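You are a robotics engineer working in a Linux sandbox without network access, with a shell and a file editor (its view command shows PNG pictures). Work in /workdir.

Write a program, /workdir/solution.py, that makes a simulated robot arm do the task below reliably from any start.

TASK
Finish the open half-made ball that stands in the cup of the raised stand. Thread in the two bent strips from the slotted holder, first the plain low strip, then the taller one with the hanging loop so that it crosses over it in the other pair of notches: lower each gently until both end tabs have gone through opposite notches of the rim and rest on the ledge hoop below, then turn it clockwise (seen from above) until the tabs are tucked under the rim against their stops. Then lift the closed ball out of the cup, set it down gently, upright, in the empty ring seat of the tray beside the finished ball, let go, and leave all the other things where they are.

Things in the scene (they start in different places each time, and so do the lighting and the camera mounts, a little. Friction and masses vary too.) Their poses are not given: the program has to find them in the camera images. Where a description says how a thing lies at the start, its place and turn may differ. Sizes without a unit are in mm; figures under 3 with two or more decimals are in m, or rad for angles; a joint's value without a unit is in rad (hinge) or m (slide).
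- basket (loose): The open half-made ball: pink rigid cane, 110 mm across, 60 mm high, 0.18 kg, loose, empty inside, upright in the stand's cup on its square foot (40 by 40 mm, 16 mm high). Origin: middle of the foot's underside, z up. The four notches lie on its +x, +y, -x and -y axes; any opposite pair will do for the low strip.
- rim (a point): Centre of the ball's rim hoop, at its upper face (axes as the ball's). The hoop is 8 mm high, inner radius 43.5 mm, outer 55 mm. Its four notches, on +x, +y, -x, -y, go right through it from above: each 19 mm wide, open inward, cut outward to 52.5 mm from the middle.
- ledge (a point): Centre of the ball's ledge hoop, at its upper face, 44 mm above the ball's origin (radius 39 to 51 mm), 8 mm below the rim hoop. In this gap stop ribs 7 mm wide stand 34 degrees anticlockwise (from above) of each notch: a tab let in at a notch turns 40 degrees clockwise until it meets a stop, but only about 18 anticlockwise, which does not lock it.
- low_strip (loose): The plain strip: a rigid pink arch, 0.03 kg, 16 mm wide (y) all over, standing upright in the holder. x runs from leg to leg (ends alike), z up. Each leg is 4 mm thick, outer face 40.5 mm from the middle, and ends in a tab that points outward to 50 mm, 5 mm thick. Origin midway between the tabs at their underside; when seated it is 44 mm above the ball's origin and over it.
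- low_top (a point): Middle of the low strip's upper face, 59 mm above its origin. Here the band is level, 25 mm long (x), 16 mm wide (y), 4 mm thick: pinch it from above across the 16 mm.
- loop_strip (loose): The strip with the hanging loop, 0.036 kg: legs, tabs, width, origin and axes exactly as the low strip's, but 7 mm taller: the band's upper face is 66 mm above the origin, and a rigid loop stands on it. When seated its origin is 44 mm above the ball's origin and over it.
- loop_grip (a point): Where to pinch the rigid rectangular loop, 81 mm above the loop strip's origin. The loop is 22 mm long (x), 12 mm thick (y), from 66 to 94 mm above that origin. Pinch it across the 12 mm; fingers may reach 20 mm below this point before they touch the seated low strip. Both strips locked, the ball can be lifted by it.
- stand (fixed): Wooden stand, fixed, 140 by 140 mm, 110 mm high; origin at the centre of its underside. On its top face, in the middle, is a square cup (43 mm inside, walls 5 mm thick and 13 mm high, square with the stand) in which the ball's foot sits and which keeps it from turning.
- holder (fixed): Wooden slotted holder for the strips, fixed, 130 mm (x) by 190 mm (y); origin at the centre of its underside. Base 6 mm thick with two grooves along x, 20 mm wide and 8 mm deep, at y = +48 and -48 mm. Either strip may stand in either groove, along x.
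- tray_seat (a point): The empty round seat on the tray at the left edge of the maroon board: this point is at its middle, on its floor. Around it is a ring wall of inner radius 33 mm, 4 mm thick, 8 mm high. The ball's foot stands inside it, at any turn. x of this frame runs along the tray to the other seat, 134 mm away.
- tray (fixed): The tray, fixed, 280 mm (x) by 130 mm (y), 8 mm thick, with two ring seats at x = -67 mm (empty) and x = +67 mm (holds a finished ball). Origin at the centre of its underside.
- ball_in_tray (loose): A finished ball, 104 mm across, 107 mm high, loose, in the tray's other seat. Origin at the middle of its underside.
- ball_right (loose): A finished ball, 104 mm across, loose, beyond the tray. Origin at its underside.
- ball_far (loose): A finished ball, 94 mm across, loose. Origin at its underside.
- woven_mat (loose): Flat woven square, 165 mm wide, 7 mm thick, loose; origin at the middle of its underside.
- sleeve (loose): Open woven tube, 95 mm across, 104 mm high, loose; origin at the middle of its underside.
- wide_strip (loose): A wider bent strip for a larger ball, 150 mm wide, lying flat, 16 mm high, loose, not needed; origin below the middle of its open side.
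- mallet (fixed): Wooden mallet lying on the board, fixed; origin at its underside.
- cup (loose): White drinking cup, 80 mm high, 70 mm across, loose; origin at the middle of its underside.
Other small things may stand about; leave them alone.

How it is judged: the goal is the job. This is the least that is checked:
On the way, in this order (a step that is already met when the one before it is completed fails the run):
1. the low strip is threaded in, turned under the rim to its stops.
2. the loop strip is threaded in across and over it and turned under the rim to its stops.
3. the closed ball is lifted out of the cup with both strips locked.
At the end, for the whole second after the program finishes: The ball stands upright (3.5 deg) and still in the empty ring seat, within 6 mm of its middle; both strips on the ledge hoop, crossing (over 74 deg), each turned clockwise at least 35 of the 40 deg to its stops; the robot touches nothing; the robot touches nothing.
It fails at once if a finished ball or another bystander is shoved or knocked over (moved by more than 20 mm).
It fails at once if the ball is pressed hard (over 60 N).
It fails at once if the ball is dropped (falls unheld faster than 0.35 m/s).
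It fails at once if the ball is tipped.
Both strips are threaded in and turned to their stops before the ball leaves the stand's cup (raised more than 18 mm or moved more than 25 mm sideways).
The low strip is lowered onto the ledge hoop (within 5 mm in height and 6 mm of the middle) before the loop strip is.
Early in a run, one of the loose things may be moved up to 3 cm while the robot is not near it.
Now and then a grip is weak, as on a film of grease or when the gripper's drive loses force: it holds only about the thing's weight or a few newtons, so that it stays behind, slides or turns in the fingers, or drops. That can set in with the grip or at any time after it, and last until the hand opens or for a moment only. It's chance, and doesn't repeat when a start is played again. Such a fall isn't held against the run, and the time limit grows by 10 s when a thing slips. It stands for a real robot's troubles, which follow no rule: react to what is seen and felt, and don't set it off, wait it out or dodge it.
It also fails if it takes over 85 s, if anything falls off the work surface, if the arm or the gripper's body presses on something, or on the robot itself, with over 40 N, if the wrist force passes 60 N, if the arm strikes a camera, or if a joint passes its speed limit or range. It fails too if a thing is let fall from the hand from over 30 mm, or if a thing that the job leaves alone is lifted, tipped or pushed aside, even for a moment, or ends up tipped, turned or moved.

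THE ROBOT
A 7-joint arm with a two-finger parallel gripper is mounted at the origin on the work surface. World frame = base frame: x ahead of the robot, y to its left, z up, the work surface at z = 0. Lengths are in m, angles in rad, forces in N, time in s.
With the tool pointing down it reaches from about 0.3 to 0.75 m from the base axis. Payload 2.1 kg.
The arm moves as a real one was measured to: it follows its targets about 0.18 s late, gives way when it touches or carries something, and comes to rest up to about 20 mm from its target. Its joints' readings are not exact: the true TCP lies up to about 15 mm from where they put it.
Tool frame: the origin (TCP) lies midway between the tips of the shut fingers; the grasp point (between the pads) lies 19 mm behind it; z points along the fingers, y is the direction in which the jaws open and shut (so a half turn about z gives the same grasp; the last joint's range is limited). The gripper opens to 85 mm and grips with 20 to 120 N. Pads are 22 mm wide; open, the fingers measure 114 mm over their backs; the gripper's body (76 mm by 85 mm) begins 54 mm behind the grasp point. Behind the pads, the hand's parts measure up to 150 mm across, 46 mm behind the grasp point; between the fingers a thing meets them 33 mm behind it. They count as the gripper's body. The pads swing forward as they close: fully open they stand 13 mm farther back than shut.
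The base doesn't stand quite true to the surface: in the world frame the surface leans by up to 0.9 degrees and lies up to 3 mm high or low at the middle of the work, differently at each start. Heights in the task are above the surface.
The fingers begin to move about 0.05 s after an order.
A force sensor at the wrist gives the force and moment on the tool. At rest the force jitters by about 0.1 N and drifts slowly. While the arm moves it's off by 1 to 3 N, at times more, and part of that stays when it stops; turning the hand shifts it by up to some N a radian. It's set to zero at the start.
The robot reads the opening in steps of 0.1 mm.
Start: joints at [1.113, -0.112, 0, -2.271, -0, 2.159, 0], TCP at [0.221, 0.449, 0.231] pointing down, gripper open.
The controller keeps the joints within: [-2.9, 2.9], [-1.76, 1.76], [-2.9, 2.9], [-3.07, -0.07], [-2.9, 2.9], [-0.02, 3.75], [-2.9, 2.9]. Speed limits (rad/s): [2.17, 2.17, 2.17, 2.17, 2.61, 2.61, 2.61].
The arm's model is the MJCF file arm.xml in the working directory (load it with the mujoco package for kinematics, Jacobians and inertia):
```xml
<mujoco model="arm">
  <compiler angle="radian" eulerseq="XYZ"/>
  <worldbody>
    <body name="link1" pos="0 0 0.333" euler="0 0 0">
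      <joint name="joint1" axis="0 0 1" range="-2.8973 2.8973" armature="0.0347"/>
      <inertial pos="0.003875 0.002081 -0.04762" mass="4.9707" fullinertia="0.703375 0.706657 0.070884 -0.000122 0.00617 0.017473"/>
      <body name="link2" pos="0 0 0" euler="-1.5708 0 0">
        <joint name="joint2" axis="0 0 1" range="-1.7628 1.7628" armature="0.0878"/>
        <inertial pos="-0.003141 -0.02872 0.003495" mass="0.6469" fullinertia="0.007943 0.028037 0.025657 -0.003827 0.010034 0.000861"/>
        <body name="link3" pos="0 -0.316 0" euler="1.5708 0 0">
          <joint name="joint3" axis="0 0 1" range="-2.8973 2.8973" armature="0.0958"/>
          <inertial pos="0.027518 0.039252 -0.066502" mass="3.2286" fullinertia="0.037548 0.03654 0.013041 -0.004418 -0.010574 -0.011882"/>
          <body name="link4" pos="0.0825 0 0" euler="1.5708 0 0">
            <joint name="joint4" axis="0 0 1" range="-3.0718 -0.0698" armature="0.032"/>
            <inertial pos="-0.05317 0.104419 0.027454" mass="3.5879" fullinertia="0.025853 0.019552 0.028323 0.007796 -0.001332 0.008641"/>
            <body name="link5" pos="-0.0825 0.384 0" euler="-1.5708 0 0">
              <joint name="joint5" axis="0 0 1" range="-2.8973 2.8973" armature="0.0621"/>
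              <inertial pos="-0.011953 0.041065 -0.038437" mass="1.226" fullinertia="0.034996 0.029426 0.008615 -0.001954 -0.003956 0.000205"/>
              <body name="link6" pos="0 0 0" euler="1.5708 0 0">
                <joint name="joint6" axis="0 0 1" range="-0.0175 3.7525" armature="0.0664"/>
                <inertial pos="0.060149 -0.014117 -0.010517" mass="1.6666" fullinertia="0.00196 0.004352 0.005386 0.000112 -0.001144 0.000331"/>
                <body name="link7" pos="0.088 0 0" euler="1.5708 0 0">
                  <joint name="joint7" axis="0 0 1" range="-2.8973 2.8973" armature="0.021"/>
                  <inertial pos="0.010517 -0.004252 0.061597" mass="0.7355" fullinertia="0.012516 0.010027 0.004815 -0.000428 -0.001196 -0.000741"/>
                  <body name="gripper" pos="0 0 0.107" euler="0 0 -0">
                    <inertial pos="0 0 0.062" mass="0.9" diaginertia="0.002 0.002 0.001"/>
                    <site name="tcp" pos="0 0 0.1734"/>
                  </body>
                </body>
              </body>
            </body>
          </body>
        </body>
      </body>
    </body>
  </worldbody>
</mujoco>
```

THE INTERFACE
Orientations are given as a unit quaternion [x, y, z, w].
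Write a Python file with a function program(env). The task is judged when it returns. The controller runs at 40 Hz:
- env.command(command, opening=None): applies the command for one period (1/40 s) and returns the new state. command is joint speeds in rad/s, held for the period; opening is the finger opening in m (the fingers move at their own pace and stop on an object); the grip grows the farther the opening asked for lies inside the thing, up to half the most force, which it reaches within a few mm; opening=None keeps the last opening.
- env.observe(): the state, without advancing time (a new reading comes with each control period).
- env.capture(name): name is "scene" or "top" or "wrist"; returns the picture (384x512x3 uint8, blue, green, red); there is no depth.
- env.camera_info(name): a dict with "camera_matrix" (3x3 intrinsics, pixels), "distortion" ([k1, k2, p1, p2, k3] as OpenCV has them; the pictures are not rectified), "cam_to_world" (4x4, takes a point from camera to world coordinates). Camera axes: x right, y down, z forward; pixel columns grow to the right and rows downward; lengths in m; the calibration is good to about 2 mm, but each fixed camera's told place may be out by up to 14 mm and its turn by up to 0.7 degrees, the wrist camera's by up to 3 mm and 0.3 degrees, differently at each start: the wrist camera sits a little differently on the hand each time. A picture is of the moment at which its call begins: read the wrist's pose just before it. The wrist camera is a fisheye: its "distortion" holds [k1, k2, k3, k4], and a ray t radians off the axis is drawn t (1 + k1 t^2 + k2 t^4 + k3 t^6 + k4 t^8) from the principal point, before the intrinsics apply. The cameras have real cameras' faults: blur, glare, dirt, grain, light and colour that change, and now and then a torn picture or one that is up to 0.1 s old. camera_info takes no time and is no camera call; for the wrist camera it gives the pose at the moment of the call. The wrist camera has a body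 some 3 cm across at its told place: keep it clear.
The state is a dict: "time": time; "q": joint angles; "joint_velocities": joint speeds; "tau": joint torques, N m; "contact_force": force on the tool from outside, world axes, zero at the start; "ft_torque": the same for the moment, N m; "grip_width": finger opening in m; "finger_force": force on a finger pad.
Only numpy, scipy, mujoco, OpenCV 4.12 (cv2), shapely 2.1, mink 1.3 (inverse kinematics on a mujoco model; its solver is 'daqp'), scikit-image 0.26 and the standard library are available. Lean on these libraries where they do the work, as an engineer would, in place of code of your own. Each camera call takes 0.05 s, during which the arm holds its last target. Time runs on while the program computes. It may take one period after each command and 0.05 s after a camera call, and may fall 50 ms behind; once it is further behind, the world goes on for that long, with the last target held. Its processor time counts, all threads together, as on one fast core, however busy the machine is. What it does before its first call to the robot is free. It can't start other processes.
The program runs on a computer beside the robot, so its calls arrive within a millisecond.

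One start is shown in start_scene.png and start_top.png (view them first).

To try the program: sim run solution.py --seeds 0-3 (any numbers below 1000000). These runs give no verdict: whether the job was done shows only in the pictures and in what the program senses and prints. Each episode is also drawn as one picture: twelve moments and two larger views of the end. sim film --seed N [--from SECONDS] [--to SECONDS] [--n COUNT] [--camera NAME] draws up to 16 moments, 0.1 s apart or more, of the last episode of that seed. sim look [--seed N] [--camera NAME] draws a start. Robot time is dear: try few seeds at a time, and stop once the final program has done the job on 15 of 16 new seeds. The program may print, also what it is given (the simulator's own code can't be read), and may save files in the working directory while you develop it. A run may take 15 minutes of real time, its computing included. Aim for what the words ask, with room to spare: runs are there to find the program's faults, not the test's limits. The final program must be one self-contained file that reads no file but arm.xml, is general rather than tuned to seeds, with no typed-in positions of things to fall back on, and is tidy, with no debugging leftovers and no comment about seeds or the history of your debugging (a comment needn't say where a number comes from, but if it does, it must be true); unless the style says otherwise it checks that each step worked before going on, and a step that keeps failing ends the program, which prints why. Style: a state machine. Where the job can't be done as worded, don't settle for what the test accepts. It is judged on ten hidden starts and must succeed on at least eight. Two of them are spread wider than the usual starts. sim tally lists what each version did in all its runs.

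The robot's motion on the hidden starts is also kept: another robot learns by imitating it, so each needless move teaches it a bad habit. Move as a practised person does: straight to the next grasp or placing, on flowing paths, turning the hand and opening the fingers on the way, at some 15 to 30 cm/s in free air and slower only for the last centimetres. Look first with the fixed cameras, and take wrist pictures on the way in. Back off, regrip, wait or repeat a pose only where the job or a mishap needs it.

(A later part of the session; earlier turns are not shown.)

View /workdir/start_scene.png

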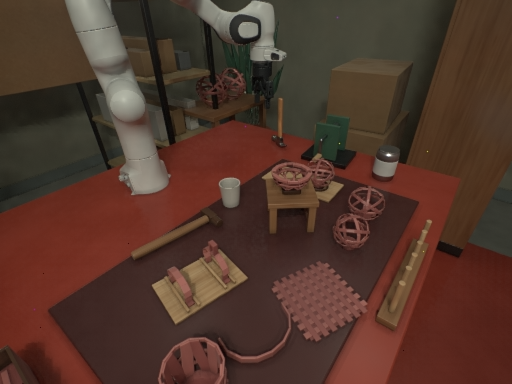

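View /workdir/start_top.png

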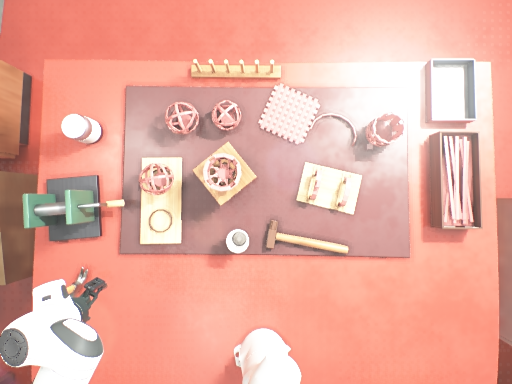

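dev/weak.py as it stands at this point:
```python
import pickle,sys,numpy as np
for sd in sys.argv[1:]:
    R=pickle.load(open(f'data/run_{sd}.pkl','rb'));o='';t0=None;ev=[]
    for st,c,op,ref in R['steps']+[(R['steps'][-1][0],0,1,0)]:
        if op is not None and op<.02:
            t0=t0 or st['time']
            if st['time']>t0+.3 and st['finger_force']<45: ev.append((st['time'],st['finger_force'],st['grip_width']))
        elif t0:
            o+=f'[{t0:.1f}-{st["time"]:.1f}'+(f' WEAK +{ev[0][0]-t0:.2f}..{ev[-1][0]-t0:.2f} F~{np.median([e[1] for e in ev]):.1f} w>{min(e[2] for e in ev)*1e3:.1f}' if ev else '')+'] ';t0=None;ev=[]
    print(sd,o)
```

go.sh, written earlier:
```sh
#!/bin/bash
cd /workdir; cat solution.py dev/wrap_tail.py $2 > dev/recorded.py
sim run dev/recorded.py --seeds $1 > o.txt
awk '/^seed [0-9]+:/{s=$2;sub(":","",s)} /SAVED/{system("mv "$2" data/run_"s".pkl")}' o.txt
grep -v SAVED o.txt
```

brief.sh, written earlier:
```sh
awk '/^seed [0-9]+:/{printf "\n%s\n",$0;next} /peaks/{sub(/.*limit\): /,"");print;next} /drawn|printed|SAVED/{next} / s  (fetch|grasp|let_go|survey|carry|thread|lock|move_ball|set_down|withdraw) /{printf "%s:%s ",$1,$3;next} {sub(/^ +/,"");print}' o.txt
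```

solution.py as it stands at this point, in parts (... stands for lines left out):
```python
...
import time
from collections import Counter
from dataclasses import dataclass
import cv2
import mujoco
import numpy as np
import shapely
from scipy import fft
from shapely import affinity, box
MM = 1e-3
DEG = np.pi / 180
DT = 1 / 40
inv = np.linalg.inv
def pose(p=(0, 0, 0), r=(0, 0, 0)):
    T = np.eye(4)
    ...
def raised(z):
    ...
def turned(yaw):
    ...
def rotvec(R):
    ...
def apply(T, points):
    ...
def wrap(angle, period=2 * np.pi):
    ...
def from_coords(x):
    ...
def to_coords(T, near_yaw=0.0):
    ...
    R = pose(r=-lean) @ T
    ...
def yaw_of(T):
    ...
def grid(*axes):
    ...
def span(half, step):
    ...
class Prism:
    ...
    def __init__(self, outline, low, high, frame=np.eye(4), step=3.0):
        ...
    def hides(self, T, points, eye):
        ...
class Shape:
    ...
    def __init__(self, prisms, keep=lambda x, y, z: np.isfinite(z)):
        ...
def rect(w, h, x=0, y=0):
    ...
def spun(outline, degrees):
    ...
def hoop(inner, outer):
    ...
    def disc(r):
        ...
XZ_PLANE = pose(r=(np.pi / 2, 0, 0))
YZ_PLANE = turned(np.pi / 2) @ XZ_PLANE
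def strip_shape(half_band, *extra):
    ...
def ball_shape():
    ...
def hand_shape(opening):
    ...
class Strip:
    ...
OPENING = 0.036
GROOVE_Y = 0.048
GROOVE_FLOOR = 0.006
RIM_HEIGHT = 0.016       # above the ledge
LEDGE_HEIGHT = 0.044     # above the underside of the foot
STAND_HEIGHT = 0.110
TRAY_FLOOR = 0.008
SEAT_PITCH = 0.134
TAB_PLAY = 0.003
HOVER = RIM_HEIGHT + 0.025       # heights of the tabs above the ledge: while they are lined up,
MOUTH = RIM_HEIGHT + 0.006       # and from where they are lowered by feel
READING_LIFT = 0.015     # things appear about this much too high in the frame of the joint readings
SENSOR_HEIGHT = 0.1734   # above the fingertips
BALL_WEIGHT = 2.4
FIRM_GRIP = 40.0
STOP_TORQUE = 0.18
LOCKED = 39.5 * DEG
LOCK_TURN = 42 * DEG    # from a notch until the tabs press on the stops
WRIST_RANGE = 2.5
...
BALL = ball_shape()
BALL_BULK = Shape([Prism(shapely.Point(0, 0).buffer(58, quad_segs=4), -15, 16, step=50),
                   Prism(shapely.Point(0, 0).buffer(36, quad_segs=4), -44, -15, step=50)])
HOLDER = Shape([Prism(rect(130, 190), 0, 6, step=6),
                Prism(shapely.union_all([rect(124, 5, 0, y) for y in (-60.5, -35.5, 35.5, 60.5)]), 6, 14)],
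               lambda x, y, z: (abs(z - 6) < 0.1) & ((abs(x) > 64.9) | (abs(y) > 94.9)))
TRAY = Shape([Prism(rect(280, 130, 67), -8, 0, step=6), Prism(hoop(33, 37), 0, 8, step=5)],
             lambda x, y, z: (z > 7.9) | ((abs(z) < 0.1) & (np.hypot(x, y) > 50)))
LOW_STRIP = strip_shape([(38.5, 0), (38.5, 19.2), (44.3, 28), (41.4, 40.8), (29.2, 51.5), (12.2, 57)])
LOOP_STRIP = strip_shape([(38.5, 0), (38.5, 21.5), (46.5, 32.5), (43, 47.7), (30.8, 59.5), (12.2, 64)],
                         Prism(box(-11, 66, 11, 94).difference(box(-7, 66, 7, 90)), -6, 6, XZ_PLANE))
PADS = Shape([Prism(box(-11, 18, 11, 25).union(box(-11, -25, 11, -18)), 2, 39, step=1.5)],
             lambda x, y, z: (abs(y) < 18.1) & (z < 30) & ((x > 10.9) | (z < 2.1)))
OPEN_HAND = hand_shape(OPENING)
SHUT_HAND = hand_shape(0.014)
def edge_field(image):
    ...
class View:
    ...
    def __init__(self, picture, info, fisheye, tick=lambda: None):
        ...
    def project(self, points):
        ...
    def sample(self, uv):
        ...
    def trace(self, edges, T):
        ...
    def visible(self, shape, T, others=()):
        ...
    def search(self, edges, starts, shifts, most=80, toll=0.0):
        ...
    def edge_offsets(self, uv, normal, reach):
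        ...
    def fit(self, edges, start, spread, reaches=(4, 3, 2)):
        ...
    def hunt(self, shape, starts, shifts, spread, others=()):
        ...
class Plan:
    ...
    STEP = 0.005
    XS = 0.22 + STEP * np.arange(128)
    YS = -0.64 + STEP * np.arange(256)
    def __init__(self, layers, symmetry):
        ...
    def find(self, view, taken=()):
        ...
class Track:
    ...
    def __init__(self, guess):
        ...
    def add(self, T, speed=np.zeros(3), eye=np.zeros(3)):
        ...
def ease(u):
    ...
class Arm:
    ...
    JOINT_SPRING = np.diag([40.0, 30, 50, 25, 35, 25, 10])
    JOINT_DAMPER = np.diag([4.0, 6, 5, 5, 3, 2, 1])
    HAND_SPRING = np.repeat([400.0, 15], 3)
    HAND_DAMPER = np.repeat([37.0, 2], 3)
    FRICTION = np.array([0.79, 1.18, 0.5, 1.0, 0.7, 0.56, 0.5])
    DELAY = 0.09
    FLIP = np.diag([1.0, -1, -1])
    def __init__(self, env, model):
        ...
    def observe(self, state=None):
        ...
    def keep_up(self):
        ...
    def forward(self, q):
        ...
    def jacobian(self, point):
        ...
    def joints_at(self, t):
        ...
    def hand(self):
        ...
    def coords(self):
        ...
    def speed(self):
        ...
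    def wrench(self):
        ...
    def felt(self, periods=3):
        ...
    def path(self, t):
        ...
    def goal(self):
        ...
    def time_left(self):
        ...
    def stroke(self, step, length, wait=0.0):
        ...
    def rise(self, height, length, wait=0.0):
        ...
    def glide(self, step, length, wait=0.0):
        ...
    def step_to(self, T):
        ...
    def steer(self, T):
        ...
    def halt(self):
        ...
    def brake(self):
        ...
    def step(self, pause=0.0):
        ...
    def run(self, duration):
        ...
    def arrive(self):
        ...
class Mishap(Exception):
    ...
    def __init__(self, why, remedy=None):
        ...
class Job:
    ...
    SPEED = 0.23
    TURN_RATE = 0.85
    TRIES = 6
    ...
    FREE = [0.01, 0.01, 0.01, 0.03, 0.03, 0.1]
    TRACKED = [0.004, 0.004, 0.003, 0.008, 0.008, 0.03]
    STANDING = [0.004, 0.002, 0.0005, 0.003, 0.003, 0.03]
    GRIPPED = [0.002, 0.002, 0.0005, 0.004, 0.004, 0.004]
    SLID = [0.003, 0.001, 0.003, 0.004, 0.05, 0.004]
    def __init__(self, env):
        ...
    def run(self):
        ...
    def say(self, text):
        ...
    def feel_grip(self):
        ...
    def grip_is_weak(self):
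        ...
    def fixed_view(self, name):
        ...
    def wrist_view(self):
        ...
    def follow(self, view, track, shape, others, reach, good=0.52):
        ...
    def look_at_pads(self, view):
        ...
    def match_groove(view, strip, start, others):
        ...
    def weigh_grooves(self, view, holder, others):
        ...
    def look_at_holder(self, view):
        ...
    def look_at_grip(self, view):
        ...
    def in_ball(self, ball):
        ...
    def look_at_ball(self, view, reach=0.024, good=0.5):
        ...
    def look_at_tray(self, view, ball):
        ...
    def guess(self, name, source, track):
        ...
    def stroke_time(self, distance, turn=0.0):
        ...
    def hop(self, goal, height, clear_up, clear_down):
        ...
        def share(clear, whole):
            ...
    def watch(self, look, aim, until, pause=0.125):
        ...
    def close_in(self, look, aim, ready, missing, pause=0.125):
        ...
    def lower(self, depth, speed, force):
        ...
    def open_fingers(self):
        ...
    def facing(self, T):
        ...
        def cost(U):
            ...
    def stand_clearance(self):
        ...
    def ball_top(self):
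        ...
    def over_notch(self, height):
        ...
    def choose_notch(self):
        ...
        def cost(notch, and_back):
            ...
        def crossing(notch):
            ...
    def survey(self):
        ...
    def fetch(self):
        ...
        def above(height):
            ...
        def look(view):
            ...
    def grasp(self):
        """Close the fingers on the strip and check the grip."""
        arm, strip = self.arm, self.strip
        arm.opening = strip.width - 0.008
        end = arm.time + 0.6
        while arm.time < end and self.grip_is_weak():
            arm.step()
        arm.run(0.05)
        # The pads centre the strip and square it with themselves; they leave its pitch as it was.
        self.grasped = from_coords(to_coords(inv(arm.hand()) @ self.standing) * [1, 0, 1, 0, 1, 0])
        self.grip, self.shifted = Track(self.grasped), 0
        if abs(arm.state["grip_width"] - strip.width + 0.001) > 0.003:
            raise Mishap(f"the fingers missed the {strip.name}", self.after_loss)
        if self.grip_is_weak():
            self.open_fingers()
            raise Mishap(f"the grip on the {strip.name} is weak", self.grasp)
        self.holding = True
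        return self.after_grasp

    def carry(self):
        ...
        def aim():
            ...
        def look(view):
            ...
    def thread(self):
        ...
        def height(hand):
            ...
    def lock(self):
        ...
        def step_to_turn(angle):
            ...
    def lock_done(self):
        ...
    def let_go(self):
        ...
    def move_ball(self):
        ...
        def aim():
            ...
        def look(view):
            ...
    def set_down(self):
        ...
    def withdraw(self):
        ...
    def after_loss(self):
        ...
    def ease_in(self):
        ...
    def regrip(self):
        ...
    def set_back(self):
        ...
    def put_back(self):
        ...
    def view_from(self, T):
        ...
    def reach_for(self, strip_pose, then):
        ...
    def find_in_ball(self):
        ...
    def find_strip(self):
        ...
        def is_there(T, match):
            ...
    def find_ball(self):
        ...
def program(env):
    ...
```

```bash
cd /workdir && sed -i 's/abs(arm.state\["grip_width"\] - strip.width + 0.001) > 0.003:/not -0.0035 < arm.state["grip_width"] - strip.width < 0.0007:/' solution.py && grep -n "0.0035" solution.py && cat > dev/f.py <<'E'
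# dev: aim 3.5 mm wrong, one way for each strip
_on=Job.over_notch
Job.over_notch=lambda s,h:_on(s,h)@pose((.0035 if s.strip is s.low else -.0035,0,0))
E
dev/go.sh 25 dev/f.py >/dev/null; sh dev/brief.sh
(echo 'FAULT=("move_ball",0.12,0.25,0.003,False)'; cat dev/inject.py) > dev/f.py; dev/go.sh 26 dev/f.py >/dev/null; sh dev/brief.sh
```

```text
991:        if not -0.0035 < arm.state["grip_width"] - strip.width < 0.0007:

seed 25: ran (26.49 s, 0.07 s of it while the program computed)
{'wrist_N': 4.88, 'joint_speed': 0.45}
0.0:survey 0.2:fetch 5.0:grasp 5.2:carry 8.3:thread 8.8 s  mishap: the low strip caught on the rim
8.8 s  ease_in (low strip)
9.2:thread 10.2:lock 12.0 s  turned 42.6 deg
12.0:let_go 12.2:fetch 14.9:grasp 15.2:carry 18.0:thread 19.0:lock 20.7 s  turned 42.4 deg
20.7:move_ball 22.8:set_down 24.1:withdraw 25.2 s  the ball is 1.5 mm from the seat's middle and leans 0.7 deg
25.2 s  done
1 run

seed 26: ran (30.8 s, 0.05 s of it while the program computed)
{'wrist_N': 4.79, 'joint_speed': 0.67}
0.0:survey 0.1:fetch 4.6:grasp 4.9:carry 7.9:thread 9.0:lock 10.9 s  turned 43.1 deg
10.9:let_go 11.0:fetch 13.9:grasp 14.2:carry 17.1:thread 18.1:lock 19.7 s  turned 42.9 deg
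19.7:move_ball 19.9 s  mishap: the grip gave way as the ball was lifted
19.9 s  set_back (loop strip)
20.2 s  mishap: the loop strip has slipped out of the fingers
20.2 s  after_loss (loop strip)
20.3 s  find_ball (loop strip)
24.1:grasp 24.4:lock 25.4 s  turned 41.9 deg
25.4:move_ball 27.1:set_down 28.4:withdraw 29.4 s  the ball is 1.0 mm from the seat's middle and leans 0.3 deg
29.4 s  done
1 run
```

```bash
cd /workdir && cat > dev/f.py <<'E'
# dev: measure the clearance on either side by touch
_thread=Job.thread
def thread(s):
    a=s.arm;out=[]
    for sign in (1,-1):
        for d in (4.3,3.6,2.9,2.2,1.5,.8):
            a.steer(s.over_notch(RIM_HEIGHT+.006)@pose((sign*d*MM,0,0)));a.run(a.time_left()+.15)
            if not s.lower(.010,.02,1.2): break
            x=(inv(s.ball.pose@turned(s.notch))@a.hand()@s.grip.pose)[0,3]
            a.rise(.004,.25);a.run(.3)
        else: d=0
        if d: a.rise(.010,.4);a.run(.45)
        out.append(sign*d)
    s.say(f'first free offsets {out}')
    a.steer(s.over_notch(MOUTH));a.run(a.time_left())
    return _thread(s)
Job.thread=thread
Job.move_ball=lambda s:None
E
dev/go.sh 11,19,22 dev/f.py >/dev/null; grep -E "^seed|free|mishap" o.txt
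```

```text
seed 11: ran (63.28 s, 0.05 s of it while the program computed)
     19.5 s  first free offsets [0, 0]
     20.2 s  mishap: the low strip caught on the rim
     35.7 s  first free offsets [0, 0]
     36.6 s  mishap: the low strip caught on the rim
     52.8 s  first free offsets [0, 0]
     53.6 s  mishap: the low strip caught on the rim
     59.2 s  mishap: the fingers missed the low strip
     61.6 s  mishap: the low strip is not found standing
seed 19: ran (25.96 s, 0.31 s of it while the program computed)
     11.6 s  first free offsets [4.3, -4.3]
     16.0 s  mishap: the low strip was not felt to reach its stops
     21.8 s  mishap: the fingers missed the low strip
     24.3 s  mishap: the low strip is not found standing
seed 22: ran (61.83 s, 0.05 s of it while the program computed)
     19.6 s  first free offsets [0, 0]
     20.1 s  mishap: the low strip caught on the rim
     35.3 s  first free offsets [0, 0]
     36.0 s  mishap: the low strip caught on the rim
     51.4 s  first free offsets [0, 0]
     52.1 s  mishap: the low strip caught on the rim
     57.8 s  mishap: the fingers missed the low strip
     60.1 s  mishap: the low strip is not found standing
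seed 11 drawn, picture: /workdir/pics/film_63_11.png
seed 19 drawn, picture: /workdir/pics/film_63_19.png
seed 22 drawn, picture: /workdir/pics/film_63_22.png
```

View /workdir/pics/film_63_11.png

```bash
cd /workdir && cat o.txt | grep -v SAVED; python dev/weak.py 11 19 22; python dev/show.py 11 s 6.5 11 3
```

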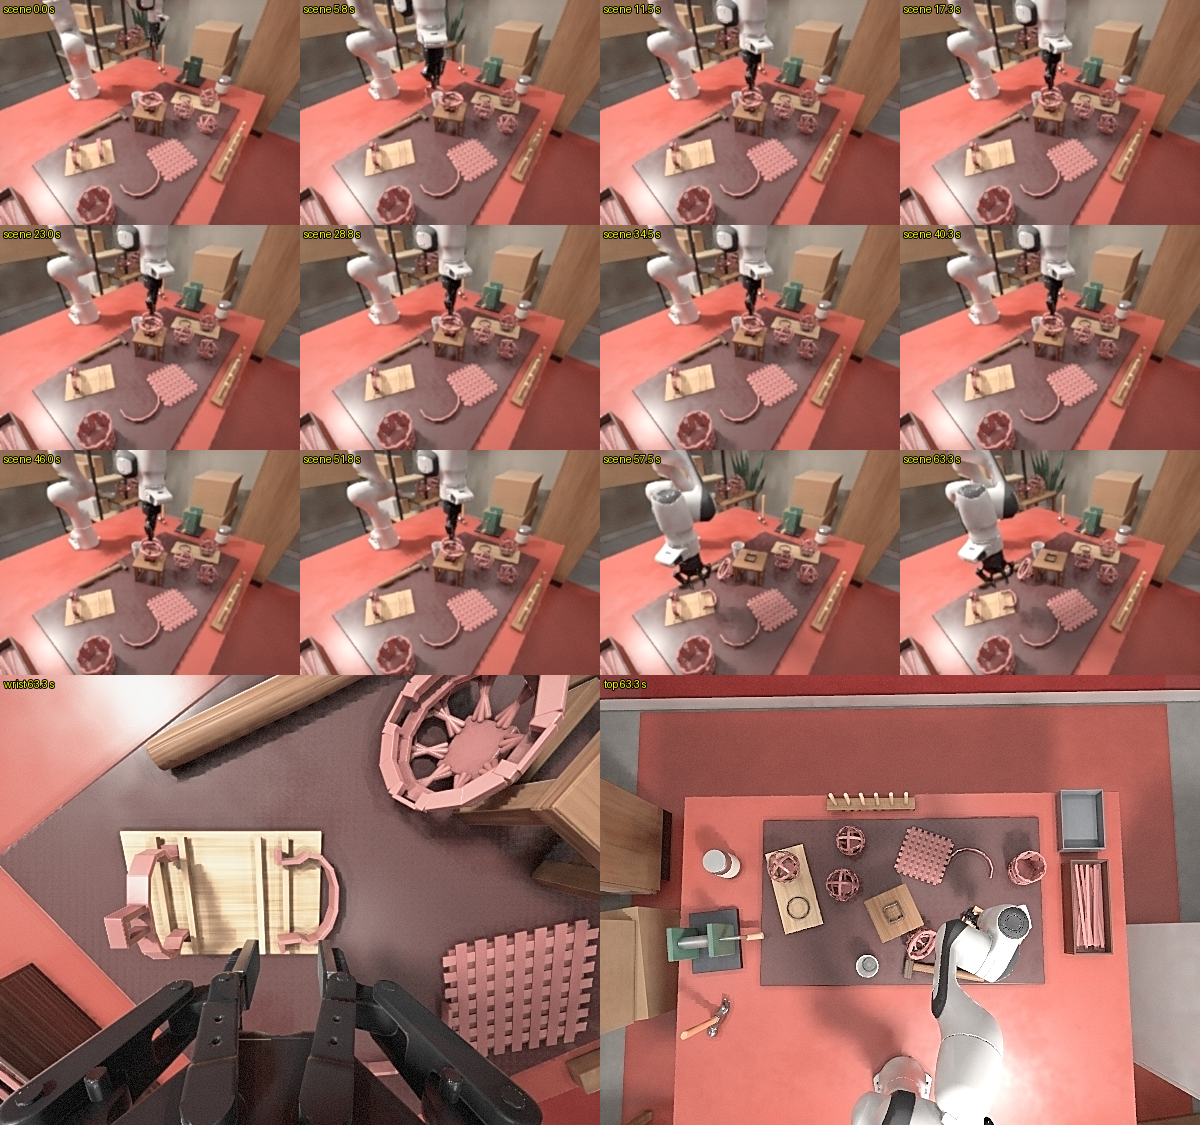

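```text
seed 11: ran (63.28 s, 0.05 s of it while the program computed)
  peaks (forces smoothed over 0.04 s; joint_speed as a share of its limit): {'wrist_N': 9.69, 'joint_speed': 0.43}
  printed:
      0.0 s  survey (low strip)
      0.1 s  fetch (low strip)
      4.2 s  grasp (low strip)
      4.5 s  carry (low strip)
      6.8 s  thread (low strip)
     19.5 s  first free offsets [0, 0]
     20.2 s  mishap: the low strip caught on the rim
     20.2 s  ease_in (low strip)
     20.6 s  thread (low strip)
     35.7 s  first free offsets [0, 0]
     36.6 s  mishap: the low strip caught on the rim
     36.6 s  ease_in (low strip)
     37.0 s  thread (low strip)
     52.8 s  first free offsets [0, 0]
     53.6 s  mishap: the low strip caught on the rim
     53.6 s  put_back (low strip)
     56.9 s  fetch (low strip)
     58.5 s  grasp (low strip)
     59.2 s  mishap: the fingers missed the low strip
     59.2 s  after_loss (low strip)
     59.3 s  find_strip (low strip)
     61.6 s  mishap: the low strip is not found standing
     62.0 s  giving up: the low strip is not found standing
seed 19: ran (25.96 s, 0.31 s of it while the program computed)
  peaks (forces smoothed over 0.04 s; joint_speed as a share of its limit): {'wrist_N': 3.38, 'joint_speed': 0.41}
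  printed:
      0.0 s  survey (low strip)
      0.2 s  fetch (low strip)
      4.9 s  grasp (low strip)
      5.2 s  carry (low strip)
      7.6 s  thread (low strip)
     11.6 s  first free offsets [4.3, -4.3]
     13.1 s  lock (low strip)
     16.0 s  turned 52.2 deg
     16.0 s  mishap: the low strip was not felt to reach its stops
     16.0 s  find_in_ball (low strip)
     17.6 s  find_strip (low strip)
     21.2 s  grasp (low strip)
     21.8 s  mishap: the fingers missed the low strip
     21.8 s  after_loss (low strip)
     22.0 s  find_strip (low strip)
     24.3 s  mishap: the low strip is not found standing
     24.7 s  giving up: the low strip is not found standing
seed 22: ran (61.83 s, 0.05 s of it while the program computed)
  peaks (forces smoothed over 0.04 s; joint_speed as a share of its limit): {'wrist_N': 8.19, 'joint_speed': 0.4}
  printed:
      0.0 s  survey (low strip)
      0.1 s  fetch (low strip)
      3.9 s  grasp (low strip)
      4.2 s  carry (low strip)
      6.3 s  thread (low strip)
     19.6 s  first free offsets [0, 0]
     20.1 s  mishap: the low strip caught on the rim
     20.1 s  ease_in (low strip)
     20.6 s  thread (low strip)
     35.3 s  first free offsets [0, 0]
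     36.0 s  mishap: the low strip caught on the rim
     36.0 s  ease_in (low strip)
     36.5 s  thread (low strip)
     51.4 s  first free offsets [0, 0]
     52.1 s  mishap: the low strip caught on the rim
     52.1 s  put_back (low strip)
     55.4 s  fetch (low strip)
     57.2 s  grasp (low strip)
     57.8 s  mishap: the fingers missed the low strip
     57.8 s  after_loss (low strip)
     58.0 s  find_strip (low strip)
     60.1 s  mishap: the low strip is not found standing
     60.5 s  giving up: the low strip is not found standing
seed 11 drawn, picture: /workdir/pics/film_63_11.png
seed 19 drawn, picture: /workdir/pics/film_63_19.png
seed 22 drawn, picture: /workdir/pics/film_63_22.png
3 run
11 [4.2-56.7] [58.5-59.2 WEAK +0.30..0.62 F~0.0 w>8.0] 
19 [4.9-16.0] [21.2-21.9 WEAK +0.32..0.62 F~0.0 w>8.0] 
22 [3.9-55.2] [57.2-57.9 WEAK +0.32..0.62 F~0.0 w>8.0] 
6.55 [541.4  17.8 249.1  23.4] [ 0.4 -0.6  0.4  0.   0.   0. ] [-0.3  0.1  0.2] [-0.05  0.04 -0.01] 13.5 58.7
6.67 [541.5  18.9 244.5  23.4] [ 0.4 -0.5  0.4  0.  -0.  -0. ] [-0.1 -0.2 -0.4] [-0.04  0.06  0.01] 13.5 58.7
6.75 [541.6  19.6 241.6  23.4] [ 0.4 -0.4  0.3  0.  -0.  -0. ] [-0.2  0.3  0.3] [-0.01  0.05  0.02] 13.5 58.7
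6.83 [541.6  20.1 238.8  23.5] [ 0.3 -0.2  0.2  0.   0.  -0. ] [ 0.3  0.7 -0.4] [-0.01  0.06 -0.  ] 13.5 58.7
6.90 [541.7  20.3 236.   23.5] [ 0.3 -0.2  0.1 -0.  -0.  -0. ] [ 0.1 -0.4  0. ] [-0.04  0.07 -0.01] 13.5 58.7
6.97 [542.6  20.7 234.5  23.5] [ 0.3 -0.3  0.8 -0.  -0.1 -0.1] [-0.8 -0.4  1.1] [-0.2   0.42 -0.01] 13.5 59.1
7.05 [542.7  20.9 234.4  23.6] [-0.7 -0.5  2.  -0.  -0.  -0.1] [-1.8 -0.3  1.5] [-0.28  0.57 -0.  ] 13.5 58.9
7.12 [543.   21.  234.4  23.6] [-1.5 -0.9  2.3 -0.  -0.  -0.2] [-2.2 -0.4  2.5] [-0.26  0.66 -0.03] 13.5 59.0
7.20 [543.4  21.1 234.4  23.6] [-1.8 -1.1  2.3 -0.   0.  -0.2] [-2.4 -0.6  3. ] [-0.24  0.78 -0.01] 13.5 59.1
7.28 [544.   21.3 234.5  23.6] [-1.2 -0.9  2.3 -0.  -0.  -0.2] [-2.8 -0.4  3.7] [-0.29  0.96 -0.02] 13.5 59.2
7.35 [544.7  21.6 234.5  23.6] [-0.5 -0.7  2.4 -0.  -0.  -0.1] [-3.  -0.6  4. ] [-0.34  1.08 -0.02] 13.5 59.3
7.42 [545.2  21.7 234.6  23.6] [ 0.  -0.6  2.4 -0.  -0.1 -0.1] [-3.5 -0.7  4.8] [-0.31  1.19 -0.02] 13.5 59.3
7.50 [545.4  21.7 234.6  23.6] [ 0.2 -0.  -0.   0.  -0.  -0. ] [-3.3 -0.8  5.5] [-0.3   1.22 -0.03] 13.5 59.4
7.58 [544.9  21.5 234.8  23.6] [-0.2 -0.2 -0.2 -0.   0.1 -0. ] [-2.4 -0.9  1. ] [-0.34  0.73  0.02] 13.5 59.1
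7.65 [544.8  21.2 235.2  23.6] [-0.3 -0.5 -1.6 -0.   0.2 -0. ] [-1.6 -0.7 -0.5] [-0.19  0.57 -0.01] 13.5 59.0
7.72 [545.3  21.3 235.7  23.6] [ 0.1 -0.4 -2.7 -0.   0.1 -0. ] [-0.2 -0.3 -0.1] [-0.03  0.07  0.  ] 13.5 59.1
7.80 [545.8  21.5 236.3  23.6] [ 0.6 -0.2 -2.2 -0.   0.  -0. ] [ 0.4 -0.1  0.1] [-0.04 -0.03  0.  ] 13.5 59.1
7.88 [546.   21.5 236.4  23.6] [ 0.8 -0.2 -2.  -0.  -0.  -0. ] [-0.3 -0.4 -0. ] [-0.03  0.1  -0.01] 13.5 59.1
7.95 [546.4  21.8 235.9  23.7] [ 1.4  0.  -1.2  0.  -0.1  0. ] [-0.3  0.1 -0. ] [-0.04  0.05  0.02] 13.5 59.1
8.03 [546.4  22.3 234.8  23.7] [ 1.6  0.4 -0.6 -0.  -0.1  0. ] [-0.4 -0.4  0.8] [-0.05  0.09 -0.01] 13.5 59.2
8.10 [546.6  22.5 234.5  23.8] [ 1.9  0.6  0.8 -0.  -0.2  0. ] [-0.5 -0.1  3. ] [-0.08  0.19 -0.02] 13.5 59.2
8.18 [546.7  22.5 234.6  23.8] [ 2.1  0.5  2.1 -0.  -0.2  0. ] [-0.4 -0.4  2.8] [-0.11  0.21 -0.01] 13.5 59.2
8.25 [546.6  22.5 234.5  23.8] [ 2.1  0.5  2.3 -0.  -0.2  0. ] [-0.7 -0.4  3.3] [-0.12  0.22 -0.  ] 13.5 59.3
8.32 [546.7  22.5 234.4  23.8] [ 2.1  0.5  2.3 -0.  -0.2  0. ] [-0.6 -0.5  4. ] [-0.08  0.26 -0.02] 13.5 59.4
8.40 [546.6  22.5 234.4  23.8] [ 2.1  0.5  2.2 -0.  -0.2  0. ] [-0.7 -0.4  4.4] [-0.1   0.24  0.  ] 13.5 59.4
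8.47 [546.5  22.5 234.3  23.8] [-0.1 -0.  -0.  -0.   0.   0. ] [-0.7 -0.5  4.7] [-0.09  0.24 -0.01] 13.5 59.4
8.55 [546.6  22.5 234.7  23.8] [-0.   0.   0.2  0.  -0.   0. ] [-0.3 -0.6  0.4] [-0.11  0.13 -0.01] 13.5 59.0
8.62 [546.6  22.5 235.3  23.8] [-0.   0.  -0.7  0.  -0.1  0. ] [-0.2 -0.2  0.1] [-0.04  0.05 -0.  ] 13.5 59.1
8.70 [546.2  22.5 235.5  23.8] [-0.4 -0.  -2.3 -0.  -0.   0. ] [-0.1  0.   0.1] [-0.02  0.05  0.01] 13.5 59.1
8.78 [545.4  22.5 235.2  23.8] [-1.1 -0.  -3.1 -0.   0.1  0. ] [-0.2  0.  -0.1] [-0.    0.08  0.02] 13.5 59.1
8.85 [545.1  22.4 235.3  23.8] [-1.4 -0.  -3.  -0.   0.2  0. ] [-0.2 -0.2  0.1] [-0.04  0.03  0.  ] 13.5 59.1
8.93 [544.8  22.4 235.2  23.8] [-1.4  0.  -2.3 -0.   0.2  0. ] [ 0.1 -0.3  0.3] [-0.03  0.03  0.01] 13.5 59.1
9.00 [544.7  22.3 234.9  23.8] [-0.8  0.1 -1.  -0.   0.1  0. ] [-0.4  0.   1.5] [0.06 0.15 0.  ] 13.5 59.3
9.07 [544.7  22.3 234.9  23.8] [-0.1  0.3  0.5 -0.   0.1  0. ] [-0.8  0.   2.4] [ 0.07  0.23 -0.01] 13.5 59.4
9.15 [544.9  22.3 234.8  23.8] [ 0.7  0.5  2.  -0.  -0.   0. ] [-1.1 -0.   3.2] [0.11 0.35 0.01] 13.5 59.5
9.22 [545.   22.3 234.8  23.8] [ 1.1  0.6  2.7 -0.  -0.1  0. ] [-1.2  0.   3.2] [0.11 0.4  0.01] 13.5 59.5
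9.30 [545.1  22.3 234.7  23.8] [ 1.2  0.6  2.6 -0.  -0.1  0. ] [-1.5  0.3  4.3] [0.12 0.47 0.01] 13.5 59.6
9.38 [545.1  22.3 234.7  23.8] [ 1.2  0.6  2.6 -0.  -0.1  0. ] [-1.6  0.4  4.5] [ 0.12  0.49 -0.  ] 13.5 59.7
9.45 [545.2  22.3 234.7  23.8] [ 0.  0. -0.  0. -0.  0.] [-1.7  0.5  5.1] [0.13 0.52 0.01] 13.5 59.7
9.53 [545.3  22.3 234.8  23.8] [ 0.1  0.   0.1  0.  -0.   0. ] [-1.8  0.1  2.4] [0.07 0.55 0.01] 13.5 59.5
9.60 [545.3  22.3 235.5  23.8] [ 0.2  0.  -0.3  0.  -0.1 -0. ] [-0.2  0.2  0.1] [0.01 0.07 0.01] 13.5 59.1
9.68 [545.3  22.3 235.9  23.8] [ 0.1  0.  -1.7  0.  -0.1  0. ] [0.1 0.1 0.1] [-0.01  0.06  0.01] 13.5 59.1
9.75 [544.6  22.2 235.7  23.8] [-0.5 -0.  -3.  -0.   0.   0. ] [-0.4  0.4 -0.1] [-0.02  0.06 -0.01] 13.5 59.1
9.82 [543.9  22.2 235.6  23.8] [-1.2 -0.  -3.1 -0.   0.2  0. ] [-0.2 -0.  -0.3] [-0.05  0.11 -0.01] 13.5 59.1
9.90 [543.7  22.1 235.6  23.8] [-1.3 -0.1 -2.7 -0.   0.2 -0. ] [-0.  -0.1  0.2] [-0.03  0.01 -0.01] 13.5 59.1
9.97 [543.3  21.7 234.9  23.8] [-1.3 -0.3 -1.8 -0.   0.2  0. ] [-0.6  0.3  1.6] [ 0.1   0.11 -0.01] 13.5 59.3
10.05 [543.5  21.5 234.9  23.8] [-0.5 -0.3 -0.1 -0.   0.1  0. ] [-0.9  0.6  1.8] [ 0.14  0.26 -0.03] 13.5 59.5
10.12 [543.6  21.5 234.8  23.8] [-0.  -0.1  1.5 -0.   0.   0. ] [-1.3  0.9  3.3] [ 0.17  0.36 -0.  ] 13.5 59.6
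10.20 [543.8  21.5 234.8  23.8] [ 0.5  0.   2.6 -0.  -0.   0. ] [-1.4  0.5  2.9] [ 0.15  0.43 -0.  ] 13.5 59.6
10.28 [543.9  21.5 234.8  23.8] [ 0.6  0.1  2.6 -0.  -0.   0. ] [-1.2  0.5  3.3] [ 0.16  0.46 -0.  ] 13.5 59.6
10.35 [543.9  21.5 234.8  23.8] [ 0.7  0.1  2.7 -0.  -0.1  0. ] [-1.4  0.6  3.1] [ 0.16  0.48 -0.02] 13.5 59.6
10.43 [544.   21.5 234.8  23.8] [ 0.7  0.1  2.7 -0.  -0.1  0. ] [-1.4  0.6  3. ] [ 0.14  0.5  -0.02] 13.5 59.6
10.50 [544.1  21.5 234.8  23.8] [ 0.8  0.1  2.6 -0.  -0.1  0. ] [-1.5  0.7  3.8] [ 0.16  0.55 -0.01] 13.5 59.7
10.57 [544.2  21.5 234.6  23.8] [ 0.1  0.  -0.   0.  -0.  -0. ] [-2.2  0.8  6.2] [ 0.2   0.74 -0.01] 13.5 60.0
10.65 [544.4  21.5 234.7  23.8] [ 0.3  0.   0.1  0.  -0.1 -0. ] [-2.5  0.6  3.4] [ 0.12  0.81 -0.  ] 13.5 59.7
10.72 [544.6  21.5 235.4  23.8] [ 0.5  0.  -0.3  0.  -0.1 -0. ] [-0.1 -0.  -0.1] [0.03 0.07 0.  ] 13.5 59.1
10.80 [544.6  21.5 235.6  23.8] [ 0.4  0.  -1.9  0.  -0.1 -0. ] [-0.  -0.  -0.2] [-0.01  0.05 -0.01] 13.5 59.1
10.88 [543.8  21.5 235.3  23.8] [-0.3 -0.  -3.3 -0.   0.  -0. ] [-0.2 -0.  -0.1] [-0.03  0.07  0.01] 13.5 59.1
10.95 [543.1  21.4 235.2  23.8] [-1.  -0.  -3.5 -0.   0.1 -0. ] [-0.1 -0.3 -0.1] [-0.03  0.11 -0.  ] 13.5 59.1
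```

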